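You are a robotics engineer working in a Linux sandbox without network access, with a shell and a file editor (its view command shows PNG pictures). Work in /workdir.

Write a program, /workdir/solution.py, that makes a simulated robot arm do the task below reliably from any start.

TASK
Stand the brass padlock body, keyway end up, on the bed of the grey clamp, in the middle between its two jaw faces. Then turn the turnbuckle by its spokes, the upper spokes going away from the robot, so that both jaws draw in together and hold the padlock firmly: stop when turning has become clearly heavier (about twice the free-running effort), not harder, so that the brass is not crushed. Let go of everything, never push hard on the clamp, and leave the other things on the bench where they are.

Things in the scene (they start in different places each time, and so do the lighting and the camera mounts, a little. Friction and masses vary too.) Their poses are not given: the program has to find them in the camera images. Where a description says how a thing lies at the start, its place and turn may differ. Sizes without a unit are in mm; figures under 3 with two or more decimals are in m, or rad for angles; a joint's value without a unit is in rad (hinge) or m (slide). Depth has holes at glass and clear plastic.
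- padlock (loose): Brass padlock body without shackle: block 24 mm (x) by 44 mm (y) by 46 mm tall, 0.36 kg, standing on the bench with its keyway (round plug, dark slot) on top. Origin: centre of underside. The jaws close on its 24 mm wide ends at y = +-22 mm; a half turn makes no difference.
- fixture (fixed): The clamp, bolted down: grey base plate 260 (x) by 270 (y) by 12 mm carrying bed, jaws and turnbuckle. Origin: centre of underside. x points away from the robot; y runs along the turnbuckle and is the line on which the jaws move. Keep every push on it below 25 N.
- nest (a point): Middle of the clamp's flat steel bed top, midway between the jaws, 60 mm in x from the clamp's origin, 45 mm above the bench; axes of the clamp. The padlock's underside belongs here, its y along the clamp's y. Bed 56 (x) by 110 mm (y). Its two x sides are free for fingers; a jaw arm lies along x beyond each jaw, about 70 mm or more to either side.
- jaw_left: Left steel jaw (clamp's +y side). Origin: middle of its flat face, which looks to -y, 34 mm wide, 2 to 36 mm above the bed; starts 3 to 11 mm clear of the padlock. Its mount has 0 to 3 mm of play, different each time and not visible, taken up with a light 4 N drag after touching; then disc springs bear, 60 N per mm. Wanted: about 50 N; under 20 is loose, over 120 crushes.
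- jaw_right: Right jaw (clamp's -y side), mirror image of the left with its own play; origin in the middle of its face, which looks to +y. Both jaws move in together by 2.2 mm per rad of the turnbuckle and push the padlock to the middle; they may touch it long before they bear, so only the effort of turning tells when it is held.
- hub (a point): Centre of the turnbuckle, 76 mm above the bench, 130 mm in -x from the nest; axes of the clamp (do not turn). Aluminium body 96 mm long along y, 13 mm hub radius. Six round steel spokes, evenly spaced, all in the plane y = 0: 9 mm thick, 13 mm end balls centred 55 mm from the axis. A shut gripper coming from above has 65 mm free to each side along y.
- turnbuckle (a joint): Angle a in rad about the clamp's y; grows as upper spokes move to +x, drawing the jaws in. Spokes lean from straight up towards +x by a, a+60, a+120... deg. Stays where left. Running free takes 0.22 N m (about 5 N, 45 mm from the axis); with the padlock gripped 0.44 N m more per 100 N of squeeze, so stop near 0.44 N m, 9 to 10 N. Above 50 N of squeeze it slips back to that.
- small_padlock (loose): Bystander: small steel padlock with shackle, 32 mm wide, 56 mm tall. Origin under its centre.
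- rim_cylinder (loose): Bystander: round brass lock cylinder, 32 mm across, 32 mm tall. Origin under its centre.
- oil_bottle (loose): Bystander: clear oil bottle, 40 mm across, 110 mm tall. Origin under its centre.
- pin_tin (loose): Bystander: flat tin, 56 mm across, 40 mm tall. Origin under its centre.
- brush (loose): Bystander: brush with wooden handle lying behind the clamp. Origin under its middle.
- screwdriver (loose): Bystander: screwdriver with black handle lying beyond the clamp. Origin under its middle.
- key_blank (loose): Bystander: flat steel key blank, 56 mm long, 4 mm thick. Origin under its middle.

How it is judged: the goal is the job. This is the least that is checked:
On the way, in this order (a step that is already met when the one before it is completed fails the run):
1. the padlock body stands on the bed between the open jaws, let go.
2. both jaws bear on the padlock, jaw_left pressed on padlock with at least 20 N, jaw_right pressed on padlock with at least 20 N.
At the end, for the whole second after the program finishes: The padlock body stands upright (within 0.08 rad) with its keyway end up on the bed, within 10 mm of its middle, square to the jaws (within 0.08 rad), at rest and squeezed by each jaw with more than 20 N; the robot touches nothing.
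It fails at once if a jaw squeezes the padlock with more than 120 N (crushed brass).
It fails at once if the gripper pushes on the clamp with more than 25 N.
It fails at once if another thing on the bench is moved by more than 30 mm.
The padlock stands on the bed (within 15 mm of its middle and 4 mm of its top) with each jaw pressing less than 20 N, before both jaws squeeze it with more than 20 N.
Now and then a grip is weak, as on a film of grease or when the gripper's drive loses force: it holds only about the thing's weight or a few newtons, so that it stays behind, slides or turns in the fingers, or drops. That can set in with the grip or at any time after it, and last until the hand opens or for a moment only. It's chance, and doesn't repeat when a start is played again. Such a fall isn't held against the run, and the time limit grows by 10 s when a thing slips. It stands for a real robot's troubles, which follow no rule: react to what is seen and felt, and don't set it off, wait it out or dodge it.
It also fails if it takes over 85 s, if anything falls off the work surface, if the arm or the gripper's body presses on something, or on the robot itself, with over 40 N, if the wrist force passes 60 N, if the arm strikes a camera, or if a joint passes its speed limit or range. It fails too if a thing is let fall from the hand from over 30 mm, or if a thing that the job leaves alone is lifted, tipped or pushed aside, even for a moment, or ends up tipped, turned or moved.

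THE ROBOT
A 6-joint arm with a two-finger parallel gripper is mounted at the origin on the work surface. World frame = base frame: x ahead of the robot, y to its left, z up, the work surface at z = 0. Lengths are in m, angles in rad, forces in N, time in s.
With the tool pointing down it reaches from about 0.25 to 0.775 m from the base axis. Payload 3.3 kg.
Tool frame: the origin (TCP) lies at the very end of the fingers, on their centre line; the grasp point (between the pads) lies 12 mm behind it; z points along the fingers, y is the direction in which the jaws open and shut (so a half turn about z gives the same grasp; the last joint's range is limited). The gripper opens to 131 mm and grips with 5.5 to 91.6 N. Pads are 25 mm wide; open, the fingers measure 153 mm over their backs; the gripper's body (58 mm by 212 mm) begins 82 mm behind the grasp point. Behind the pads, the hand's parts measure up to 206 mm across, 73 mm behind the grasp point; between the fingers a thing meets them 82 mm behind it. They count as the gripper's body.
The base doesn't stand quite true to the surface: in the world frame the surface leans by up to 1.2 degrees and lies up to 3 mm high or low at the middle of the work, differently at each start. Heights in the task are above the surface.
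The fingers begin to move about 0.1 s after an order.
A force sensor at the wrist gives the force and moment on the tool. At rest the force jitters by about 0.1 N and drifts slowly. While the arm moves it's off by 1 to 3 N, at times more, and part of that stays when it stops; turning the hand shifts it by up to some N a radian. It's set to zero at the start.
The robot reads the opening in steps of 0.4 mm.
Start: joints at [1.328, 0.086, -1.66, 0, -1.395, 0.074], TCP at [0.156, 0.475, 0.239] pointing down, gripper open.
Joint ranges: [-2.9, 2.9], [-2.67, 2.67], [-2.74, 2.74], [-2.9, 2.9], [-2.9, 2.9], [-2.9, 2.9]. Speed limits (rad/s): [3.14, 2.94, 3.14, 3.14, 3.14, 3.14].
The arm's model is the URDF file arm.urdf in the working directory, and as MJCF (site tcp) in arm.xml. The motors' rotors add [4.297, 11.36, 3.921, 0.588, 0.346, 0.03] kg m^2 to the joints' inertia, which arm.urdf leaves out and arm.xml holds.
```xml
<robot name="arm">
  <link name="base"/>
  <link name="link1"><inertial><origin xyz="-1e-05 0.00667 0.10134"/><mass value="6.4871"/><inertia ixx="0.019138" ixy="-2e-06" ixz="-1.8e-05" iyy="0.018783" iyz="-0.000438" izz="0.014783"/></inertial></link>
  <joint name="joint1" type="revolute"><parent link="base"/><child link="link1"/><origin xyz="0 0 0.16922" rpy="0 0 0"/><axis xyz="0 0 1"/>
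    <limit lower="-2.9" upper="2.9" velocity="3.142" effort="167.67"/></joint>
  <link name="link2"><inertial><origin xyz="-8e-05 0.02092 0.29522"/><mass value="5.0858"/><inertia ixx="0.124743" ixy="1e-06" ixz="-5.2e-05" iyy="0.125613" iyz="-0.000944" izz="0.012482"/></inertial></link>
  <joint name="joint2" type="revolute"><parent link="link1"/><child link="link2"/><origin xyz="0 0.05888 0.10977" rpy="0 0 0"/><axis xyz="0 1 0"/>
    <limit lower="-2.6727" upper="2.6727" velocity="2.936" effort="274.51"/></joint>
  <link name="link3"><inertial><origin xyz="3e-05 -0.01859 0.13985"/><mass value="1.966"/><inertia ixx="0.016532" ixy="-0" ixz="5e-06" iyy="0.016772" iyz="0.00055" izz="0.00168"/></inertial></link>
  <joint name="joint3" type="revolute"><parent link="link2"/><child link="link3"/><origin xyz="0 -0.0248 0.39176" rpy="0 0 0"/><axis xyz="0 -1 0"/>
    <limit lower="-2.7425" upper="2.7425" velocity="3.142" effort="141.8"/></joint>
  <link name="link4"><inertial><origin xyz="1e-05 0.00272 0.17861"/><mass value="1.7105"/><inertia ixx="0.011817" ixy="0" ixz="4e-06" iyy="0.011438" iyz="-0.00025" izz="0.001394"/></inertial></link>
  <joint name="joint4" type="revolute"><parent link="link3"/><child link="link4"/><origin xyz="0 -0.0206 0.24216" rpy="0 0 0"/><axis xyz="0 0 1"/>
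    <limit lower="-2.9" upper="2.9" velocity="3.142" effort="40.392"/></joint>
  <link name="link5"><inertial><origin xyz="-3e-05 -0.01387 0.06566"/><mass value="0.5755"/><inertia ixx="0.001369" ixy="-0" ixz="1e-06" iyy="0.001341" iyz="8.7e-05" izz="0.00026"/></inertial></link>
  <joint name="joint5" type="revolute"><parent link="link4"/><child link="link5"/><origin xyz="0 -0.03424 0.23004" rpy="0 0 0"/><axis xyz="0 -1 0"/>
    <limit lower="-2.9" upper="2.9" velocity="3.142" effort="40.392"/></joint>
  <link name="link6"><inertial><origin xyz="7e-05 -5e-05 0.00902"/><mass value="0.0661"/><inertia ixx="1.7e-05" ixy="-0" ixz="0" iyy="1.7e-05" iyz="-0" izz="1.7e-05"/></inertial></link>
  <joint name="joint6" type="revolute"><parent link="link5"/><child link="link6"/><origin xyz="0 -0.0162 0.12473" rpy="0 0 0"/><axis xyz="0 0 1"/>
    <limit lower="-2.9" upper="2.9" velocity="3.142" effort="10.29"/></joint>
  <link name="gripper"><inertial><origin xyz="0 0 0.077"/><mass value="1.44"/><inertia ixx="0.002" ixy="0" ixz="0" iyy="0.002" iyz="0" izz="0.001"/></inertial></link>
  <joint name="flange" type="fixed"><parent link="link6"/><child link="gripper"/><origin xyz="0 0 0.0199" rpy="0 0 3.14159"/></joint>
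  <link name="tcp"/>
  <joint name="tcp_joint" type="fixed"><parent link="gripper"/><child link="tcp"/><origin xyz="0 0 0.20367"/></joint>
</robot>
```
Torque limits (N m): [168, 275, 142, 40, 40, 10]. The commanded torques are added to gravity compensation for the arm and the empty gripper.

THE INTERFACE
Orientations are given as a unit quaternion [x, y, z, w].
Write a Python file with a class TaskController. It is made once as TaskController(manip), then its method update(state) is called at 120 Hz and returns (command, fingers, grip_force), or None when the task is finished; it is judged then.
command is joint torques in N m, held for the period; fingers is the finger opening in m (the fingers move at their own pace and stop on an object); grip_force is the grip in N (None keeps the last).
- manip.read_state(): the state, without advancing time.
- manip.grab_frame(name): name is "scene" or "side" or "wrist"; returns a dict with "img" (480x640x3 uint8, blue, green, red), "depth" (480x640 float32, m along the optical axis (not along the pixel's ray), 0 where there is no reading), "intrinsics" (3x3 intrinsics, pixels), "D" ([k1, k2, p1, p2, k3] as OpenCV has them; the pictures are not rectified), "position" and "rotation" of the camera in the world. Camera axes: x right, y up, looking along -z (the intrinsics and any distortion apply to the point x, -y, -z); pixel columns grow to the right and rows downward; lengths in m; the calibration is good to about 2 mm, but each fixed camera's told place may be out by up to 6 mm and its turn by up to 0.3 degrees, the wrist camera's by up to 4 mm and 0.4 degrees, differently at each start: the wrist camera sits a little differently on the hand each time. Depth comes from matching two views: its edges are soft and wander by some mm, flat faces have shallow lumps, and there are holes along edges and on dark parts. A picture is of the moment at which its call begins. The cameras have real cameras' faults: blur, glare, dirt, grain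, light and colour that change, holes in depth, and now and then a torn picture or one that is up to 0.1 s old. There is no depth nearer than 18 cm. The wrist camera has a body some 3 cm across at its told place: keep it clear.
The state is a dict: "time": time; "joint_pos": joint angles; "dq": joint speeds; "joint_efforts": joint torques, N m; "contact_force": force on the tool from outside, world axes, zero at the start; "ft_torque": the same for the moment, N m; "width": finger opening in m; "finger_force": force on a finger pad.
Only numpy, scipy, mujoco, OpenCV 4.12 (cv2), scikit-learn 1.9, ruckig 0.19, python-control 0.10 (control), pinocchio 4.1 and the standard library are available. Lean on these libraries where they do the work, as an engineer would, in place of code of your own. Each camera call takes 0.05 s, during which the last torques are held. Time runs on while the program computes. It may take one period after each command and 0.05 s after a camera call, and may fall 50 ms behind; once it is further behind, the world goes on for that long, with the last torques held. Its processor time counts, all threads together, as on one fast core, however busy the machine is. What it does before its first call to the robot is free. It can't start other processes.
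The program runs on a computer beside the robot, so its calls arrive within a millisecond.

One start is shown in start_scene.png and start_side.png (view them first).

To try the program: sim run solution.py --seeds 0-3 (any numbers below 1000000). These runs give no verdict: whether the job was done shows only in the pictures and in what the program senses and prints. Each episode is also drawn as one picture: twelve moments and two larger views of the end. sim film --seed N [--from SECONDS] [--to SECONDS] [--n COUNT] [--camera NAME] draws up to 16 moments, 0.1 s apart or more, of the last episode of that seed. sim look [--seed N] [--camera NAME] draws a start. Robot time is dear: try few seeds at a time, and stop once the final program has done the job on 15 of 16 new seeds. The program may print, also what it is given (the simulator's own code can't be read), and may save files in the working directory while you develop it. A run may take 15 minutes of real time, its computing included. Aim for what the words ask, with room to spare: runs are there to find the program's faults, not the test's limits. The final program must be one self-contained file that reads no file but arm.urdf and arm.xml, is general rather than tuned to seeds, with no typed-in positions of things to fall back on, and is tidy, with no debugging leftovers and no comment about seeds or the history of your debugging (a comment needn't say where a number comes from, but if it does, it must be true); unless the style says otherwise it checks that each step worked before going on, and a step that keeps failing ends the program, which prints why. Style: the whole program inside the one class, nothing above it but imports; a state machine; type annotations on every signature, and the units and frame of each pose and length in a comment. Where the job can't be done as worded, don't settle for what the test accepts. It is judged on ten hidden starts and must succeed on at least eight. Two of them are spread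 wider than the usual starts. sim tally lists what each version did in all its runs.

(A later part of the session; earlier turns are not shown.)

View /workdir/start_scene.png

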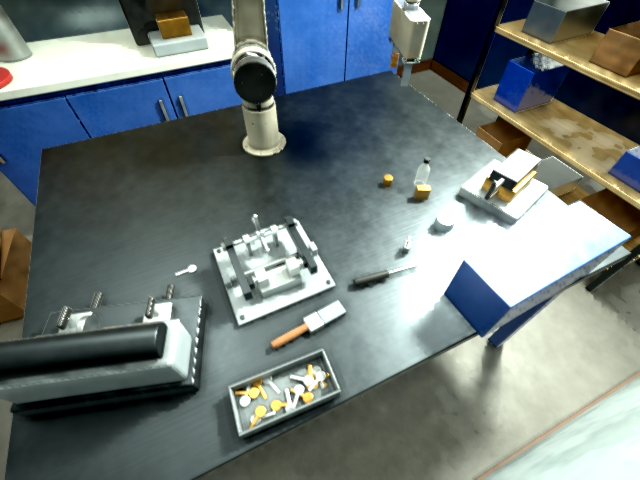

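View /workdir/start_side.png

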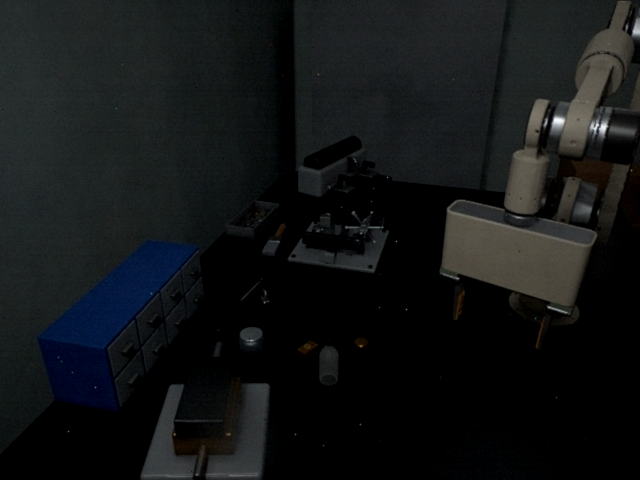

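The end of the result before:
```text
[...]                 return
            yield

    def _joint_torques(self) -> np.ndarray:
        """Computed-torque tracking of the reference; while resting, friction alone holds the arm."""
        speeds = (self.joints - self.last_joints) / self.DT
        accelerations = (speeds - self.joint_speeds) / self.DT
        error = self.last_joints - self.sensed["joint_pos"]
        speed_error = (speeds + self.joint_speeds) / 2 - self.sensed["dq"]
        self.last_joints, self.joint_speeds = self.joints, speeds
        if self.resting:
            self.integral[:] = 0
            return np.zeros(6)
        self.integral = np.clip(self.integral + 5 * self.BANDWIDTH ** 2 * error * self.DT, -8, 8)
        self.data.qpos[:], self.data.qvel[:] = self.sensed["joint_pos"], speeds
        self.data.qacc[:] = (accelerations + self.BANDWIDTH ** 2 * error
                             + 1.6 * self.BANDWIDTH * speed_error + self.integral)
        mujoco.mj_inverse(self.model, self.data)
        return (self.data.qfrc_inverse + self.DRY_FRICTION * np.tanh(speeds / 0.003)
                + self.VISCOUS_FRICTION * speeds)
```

```bash
cd /workdir; sim run solution.py --seeds 100-107 | tee dev/final1.txt
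```

```text
seed 100: ran (43.12 s)
  peaks (forces smoothed over 0.04 s; joint_speed as a share of its limit): {'wrist_N': 8.98, 'joint_speed': 0.73}
  printed:
      4.9 s: clamp found, jaws 55.6 mm apart
     40.7 s: turned 4.28 rad; the effort rose from 0.25 to 0.47 N m
     41.8 s: the padlock is held
seed 101: ran (39.74 s, 0.12 s of it while the program computed)
  peaks (forces smoothed over 0.04 s; joint_speed as a share of its limit): {'wrist_N': 9.18, 'joint_speed': 0.73}
  printed:
      4.9 s: clamp found, jaws 54.2 mm apart
     37.4 s: turned 3.41 rad; the effort rose from 0.25 to 0.46 N m
     38.4 s: the padlock is held
seed 102: ran (43.03 s, 0.09 s of it while the program computed)
  peaks (forces smoothed over 0.04 s; joint_speed as a share of its limit): {'wrist_N': 10.14, 'joint_speed': 0.73}
  printed:
      4.9 s: clamp found, jaws 56.1 mm apart
     40.7 s: turned 4.05 rad; the effort rose from 0.26 to 0.48 N m
     41.7 s: the padlock is held
seed 103: ran (43.47 s)
  peaks (forces smoothed over 0.04 s; joint_speed as a share of its limit): {'wrist_N': 8.74, 'joint_speed': 0.73}
  printed:
      4.9 s: clamp found, jaws 56.1 mm apart
     41.1 s: turned 4.16 rad; the effort rose from 0.25 to 0.47 N m
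     42.2 s: the padlock is held
seed 104: ran (43.39 s, 0.08 s of it while the program computed)
  peaks (forces smoothed over 0.04 s; joint_speed as a share of its limit): {'wrist_N': 8.57, 'joint_speed': 0.73}
  printed:
      5.0 s: clamp found, jaws 55.6 mm apart
     41.0 s: turned 4.04 rad; the effort rose from 0.25 to 0.48 N m
     42.1 s: the padlock is held
seed 105: ran (41.91 s)
  peaks (forces smoothed over 0.04 s; joint_speed as a share of its limit): {'wrist_N': 8.13, 'joint_speed': 0.73}
  printed:
      4.8 s: clamp found, jaws 56.3 mm apart
     39.5 s: turned 3.79 rad; the effort rose from 0.25 to 0.47 N m
     40.6 s: the padlock is held
seed 106: ran (44.12 s, 0.13 s of it while the program computed)
  peaks (forces smoothed over 0.04 s; joint_speed as a share of its limit): {'wrist_N': 8.3, 'joint_speed': 0.73}
  printed:
      5.0 s: clamp found, jaws 55.1 mm apart
     41.7 s: turned 3.99 rad; the effort rose from 0.25 to 0.47 N m
     42.8 s: the padlock is held
seed 107: ran (44.08 s, 0.1 s of it while the program computed)
  peaks (forces smoothed over 0.04 s; joint_speed as a share of its limit): {'wrist_N': 8.81, 'joint_speed': 0.73}
  printed:
      5.0 s: clamp found, jaws 57.0 mm apart
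     41.7 s: turned 4.32 rad; the effort rose from 0.25 to 0.47 N m
     42.8 s: the padlock is held
seed 100 drawn, picture: /workdir/pics/film_37_100.png
seed 101 drawn, picture: /workdir/pics/film_37_101.png
seed 102 drawn, picture: /workdir/pics/film_37_102.png
seed 103 drawn, picture: /workdir/pics/film_37_103.png
seed 104 drawn, picture: /workdir/pics/film_37_104.png
seed 105 drawn, picture: /workdir/pics/film_37_105.png
seed 106 drawn, picture: /workdir/pics/film_37_106.png
seed 107 drawn, picture: /workdir/pics/film_37_107.png
8 run
```

```bash
cd /workdir; sim run solution.py --seeds 108-115 | tee dev/final2.txt; python - <<'E'
import cv2,glob,numpy as np
fs=[sorted(glob.glob(f'/workdir/pics/film_*_{s}.png'))[-1] for s in range(100,116)]
ims=[cv2.imread(f) for f in fs]
t=[cv2.resize(i[695:975,130:470],(476,392)) for i in ims]
cv2.imwrite('/workdir/pics/ends.png',np.vstack([np.hstack(t[k:k+4]) for k in range(0,16,4)]))
t=[cv2.resize(np.hstack([i[30:200,70:280],i[480:650,970:1180]]),(630,255)) for i in ims]+[np.zeros((255,630,3),np.uint8)]*2
cv2.imwrite('/workdir/pics/by.png',np.vstack([np.hstack(t[k:k+3]) for k in range(0,18,3)]))
E
```

View /workdir/pics/ends.png

View /workdir/pics/by.png

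```text
seed 108: ran (42.99 s)
  peaks (forces smoothed over 0.04 s; joint_speed as a share of its limit): {'wrist_N': 8.76, 'joint_speed': 0.73}
  printed:
      4.9 s: clamp found, jaws 56.5 mm apart
     40.6 s: turned 4.22 rad; the effort rose from 0.26 to 0.48 N m
     41.7 s: the padlock is held
seed 109: ran (43.75 s, 0.12 s of it while the program computed)
  peaks (forces smoothed over 0.04 s; joint_speed as a share of its limit): {'wrist_N': 10.08, 'joint_speed': 0.73}
  printed:
      5.0 s: clamp found, jaws 54.3 mm apart
     41.4 s: turned 4.31 rad; the effort rose from 0.24 to 0.46 N m
     42.5 s: the padlock is held
seed 110: ran (39.39 s, 0.13 s of it while the program computed)
  peaks (forces smoothed over 0.04 s; joint_speed as a share of its limit): {'wrist_N': 8.32, 'joint_speed': 0.72}
  printed:
      4.8 s: clamp found, jaws 52.5 mm apart
     37.0 s: turned 3.37 rad; the effort rose from 0.25 to 0.45 N m
     38.1 s: the padlock is held
seed 111: ran (43.01 s)
  peaks (forces smoothed over 0.04 s; joint_speed as a share of its limit): {'wrist_N': 10.13, 'joint_speed': 0.73}
  printed:
      4.7 s: clamp found, jaws 57.1 mm apart
     40.6 s: turned 4.17 rad; the effort rose from 0.25 to 0.47 N m
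     41.7 s: the padlock is held
seed 112: ran (44.88 s, 0.06 s of it while the program computed)
  peaks (forces smoothed over 0.04 s; joint_speed as a share of its limit): {'wrist_N': 10.52, 'joint_speed': 0.72}
  printed:
      5.0 s: clamp found, jaws 57.3 mm apart
     42.5 s: turned 4.72 rad; the effort rose from 0.26 to 0.47 N m
     43.6 s: the padlock is held
seed 113: ran (43.84 s, 0.17 s of it while the program computed)
  peaks (forces smoothed over 0.04 s; joint_speed as a share of its limit): {'wrist_N': 10.57, 'joint_speed': 0.73}
  printed:
      5.0 s: clamp found, jaws 55.7 mm apart
     41.5 s: turned 4.06 rad; the effort rose from 0.25 to 0.47 N m
     42.5 s: the padlock is held
seed 114: ran (44.73 s, 0.08 s of it while the program computed)
  peaks (forces smoothed over 0.04 s; joint_speed as a share of its limit): {'wrist_N': 10.45, 'joint_speed': 0.73}
  printed:
      5.0 s: clamp found, jaws 56.2 mm apart
     42.4 s: turned 4.62 rad; the effort rose from 0.26 to 0.47 N m
     43.4 s: the padlock is held
seed 115: ran (42.51 s, 0.16 s of it while the program computed)
  peaks (forces smoothed over 0.04 s; joint_speed as a share of its limit): {'wrist_N': 10.1, 'joint_speed': 0.73}
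  printed:
      4.9 s: clamp found, jaws 55.8 mm apart
     40.1 s: turned 3.58 rad; the effort rose from 0.26 to 0.48 N m
     41.2 s: the padlock is held
seed 108 drawn, picture: /workdir/pics/film_45_108.png
seed 109 drawn, picture: /workdir/pics/film_45_109.png
seed 110 drawn, picture: /workdir/pics/film_45_110.png
seed 111 drawn, picture: /workdir/pics/film_45_111.png
seed 112 drawn, picture: /workdir/pics/film_45_112.png
seed 113 drawn, picture: /workdir/pics/film_45_113.png
seed 114 drawn, picture: /workdir/pics/film_45_114.png
seed 115 drawn, picture: /workdir/pics/film_45_115.png
8 run
```

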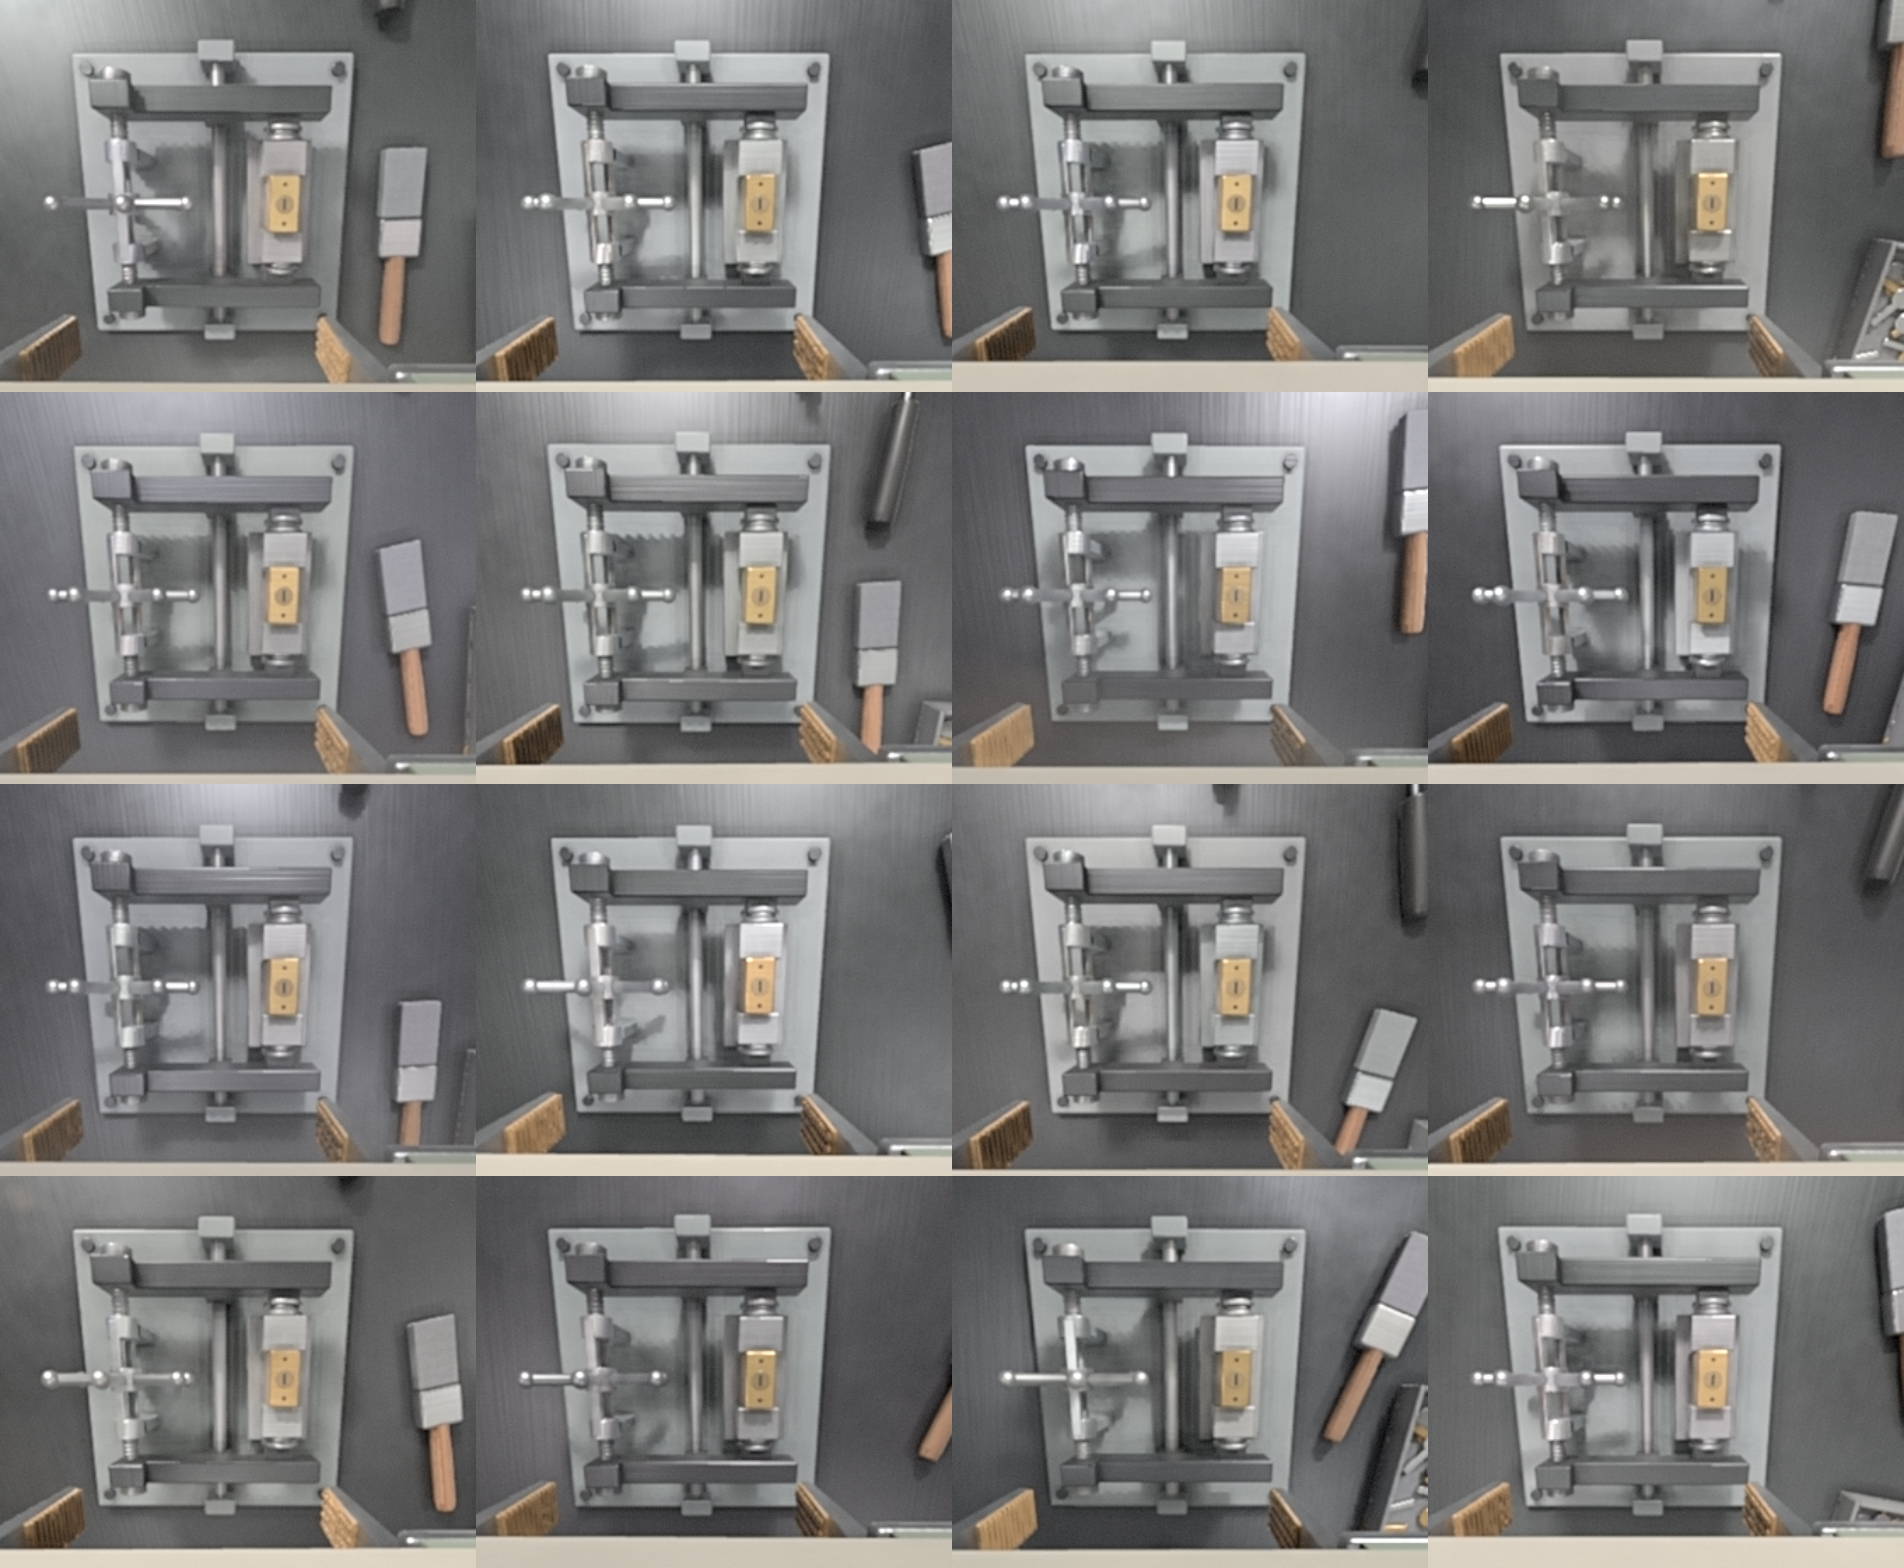

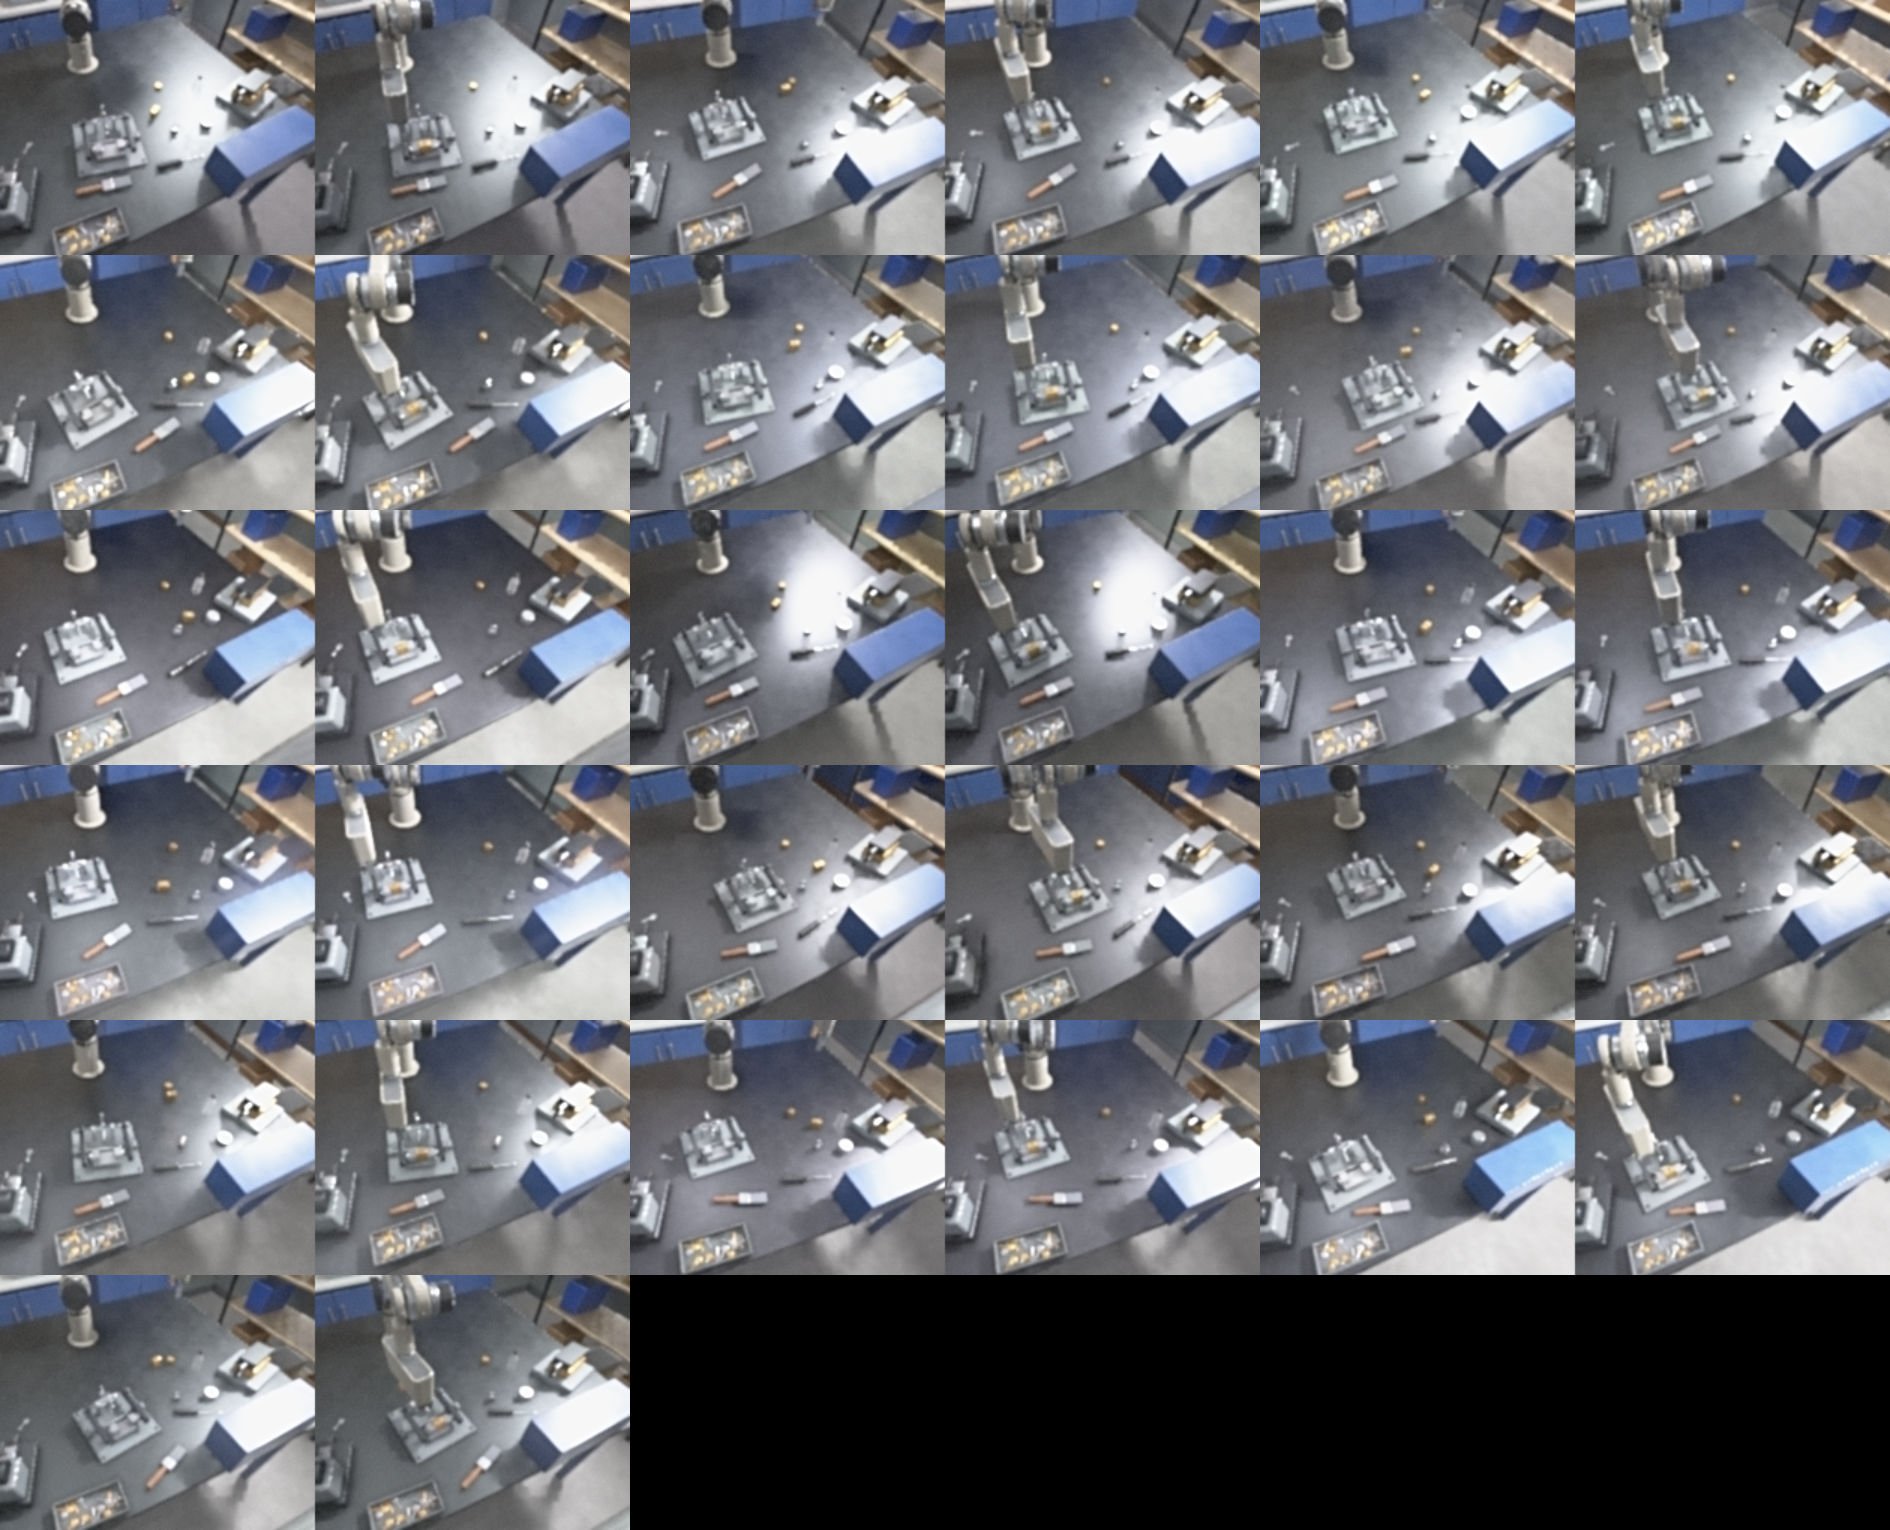

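```bash
cd /workdir; python - <<'E'
import ast
src=open('solution.py').read(); t=ast.parse(src)
print({type(n).__name__ for n in t.body})
fs=[n for n in ast.walk(t) if isinstance(n,ast.FunctionDef)]
print('unannotated',[f.name for f in fs if f.returns is None or any(a.annotation is None and a.arg!='self' for a in f.args.args)])
print('unused',[f.name for f in fs if src.count(f.name)==1 and not f.name.startswith('_state_')], 'seed' in src.lower(), 'lambda' in src)
E
sim tally | cut -c1-200 | tail -40
```

```text
{'Import', 'ClassDef', 'ImportFrom'}
unannotated []
unused ['__init__'] False False
versions 1-4: 15 runs
version 5, dev/logged.py: 1 runs, on seeds 2; peak wrist force 8 N, highest fall 0 mm, largest shift of a thing to be left alone 0 mm
version 6, dev/logged.py: 1 runs, on seeds 1; peak wrist force 6 N, highest fall 0 mm, largest shift of a thing to be left alone 0 mm
version 7, dev/logged.py: 1 runs, on seeds 7; peak wrist force 10 N, highest fall 0 mm, largest shift of a thing to be left alone 0 mm
version 8, dev/logged.py: 1 runs, on seeds 4; peak wrist force 7 N, highest fall 0 mm, largest shift of a thing to be left alone 0 mm
version 9, dev/logged.py: 2 runs, on seeds 3,5; peak wrist force 7 N, highest fall 118 mm, largest shift of a thing to be left alone 0 mm
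version 10, dev/logged.py: 1 runs, on seeds 4; peak wrist force 7 N, highest fall 0 mm, largest shift of a thing to be left alone 0 mm
version 11, dev/logged.py: 3 runs, on seeds 3,8-9; peak wrist force 33 N, highest fall 120 mm, largest shift of a thing to be left alone 0 mm
version 12, dev/logged.py: 1 runs, on seeds 6; peak wrist force 7 N, highest fall 0 mm, largest shift of a thing to be left alone 0 mm
version 13, dev/logged.py: 1 runs, on seeds 10; peak wrist force 10 N, highest fall 0 mm, largest shift of a thing to be left alone 0 mm
version 14, dev/logged.py: 1 runs, on seeds 8; peak wrist force 8 N, highest fall 84 mm, largest shift of a thing to be left alone 0 mm
version 15, dev/logged.py: 1 runs, on seeds 6; peak wrist force 5 N, highest fall 0 mm, largest shift of a thing to be left alone 0 mm
version 16, solution.py as it stands: 16 runs, on seeds 100-115; peak wrist force 11 N, highest fall 0 mm, largest shift of a thing to be left alone 0 mm
```

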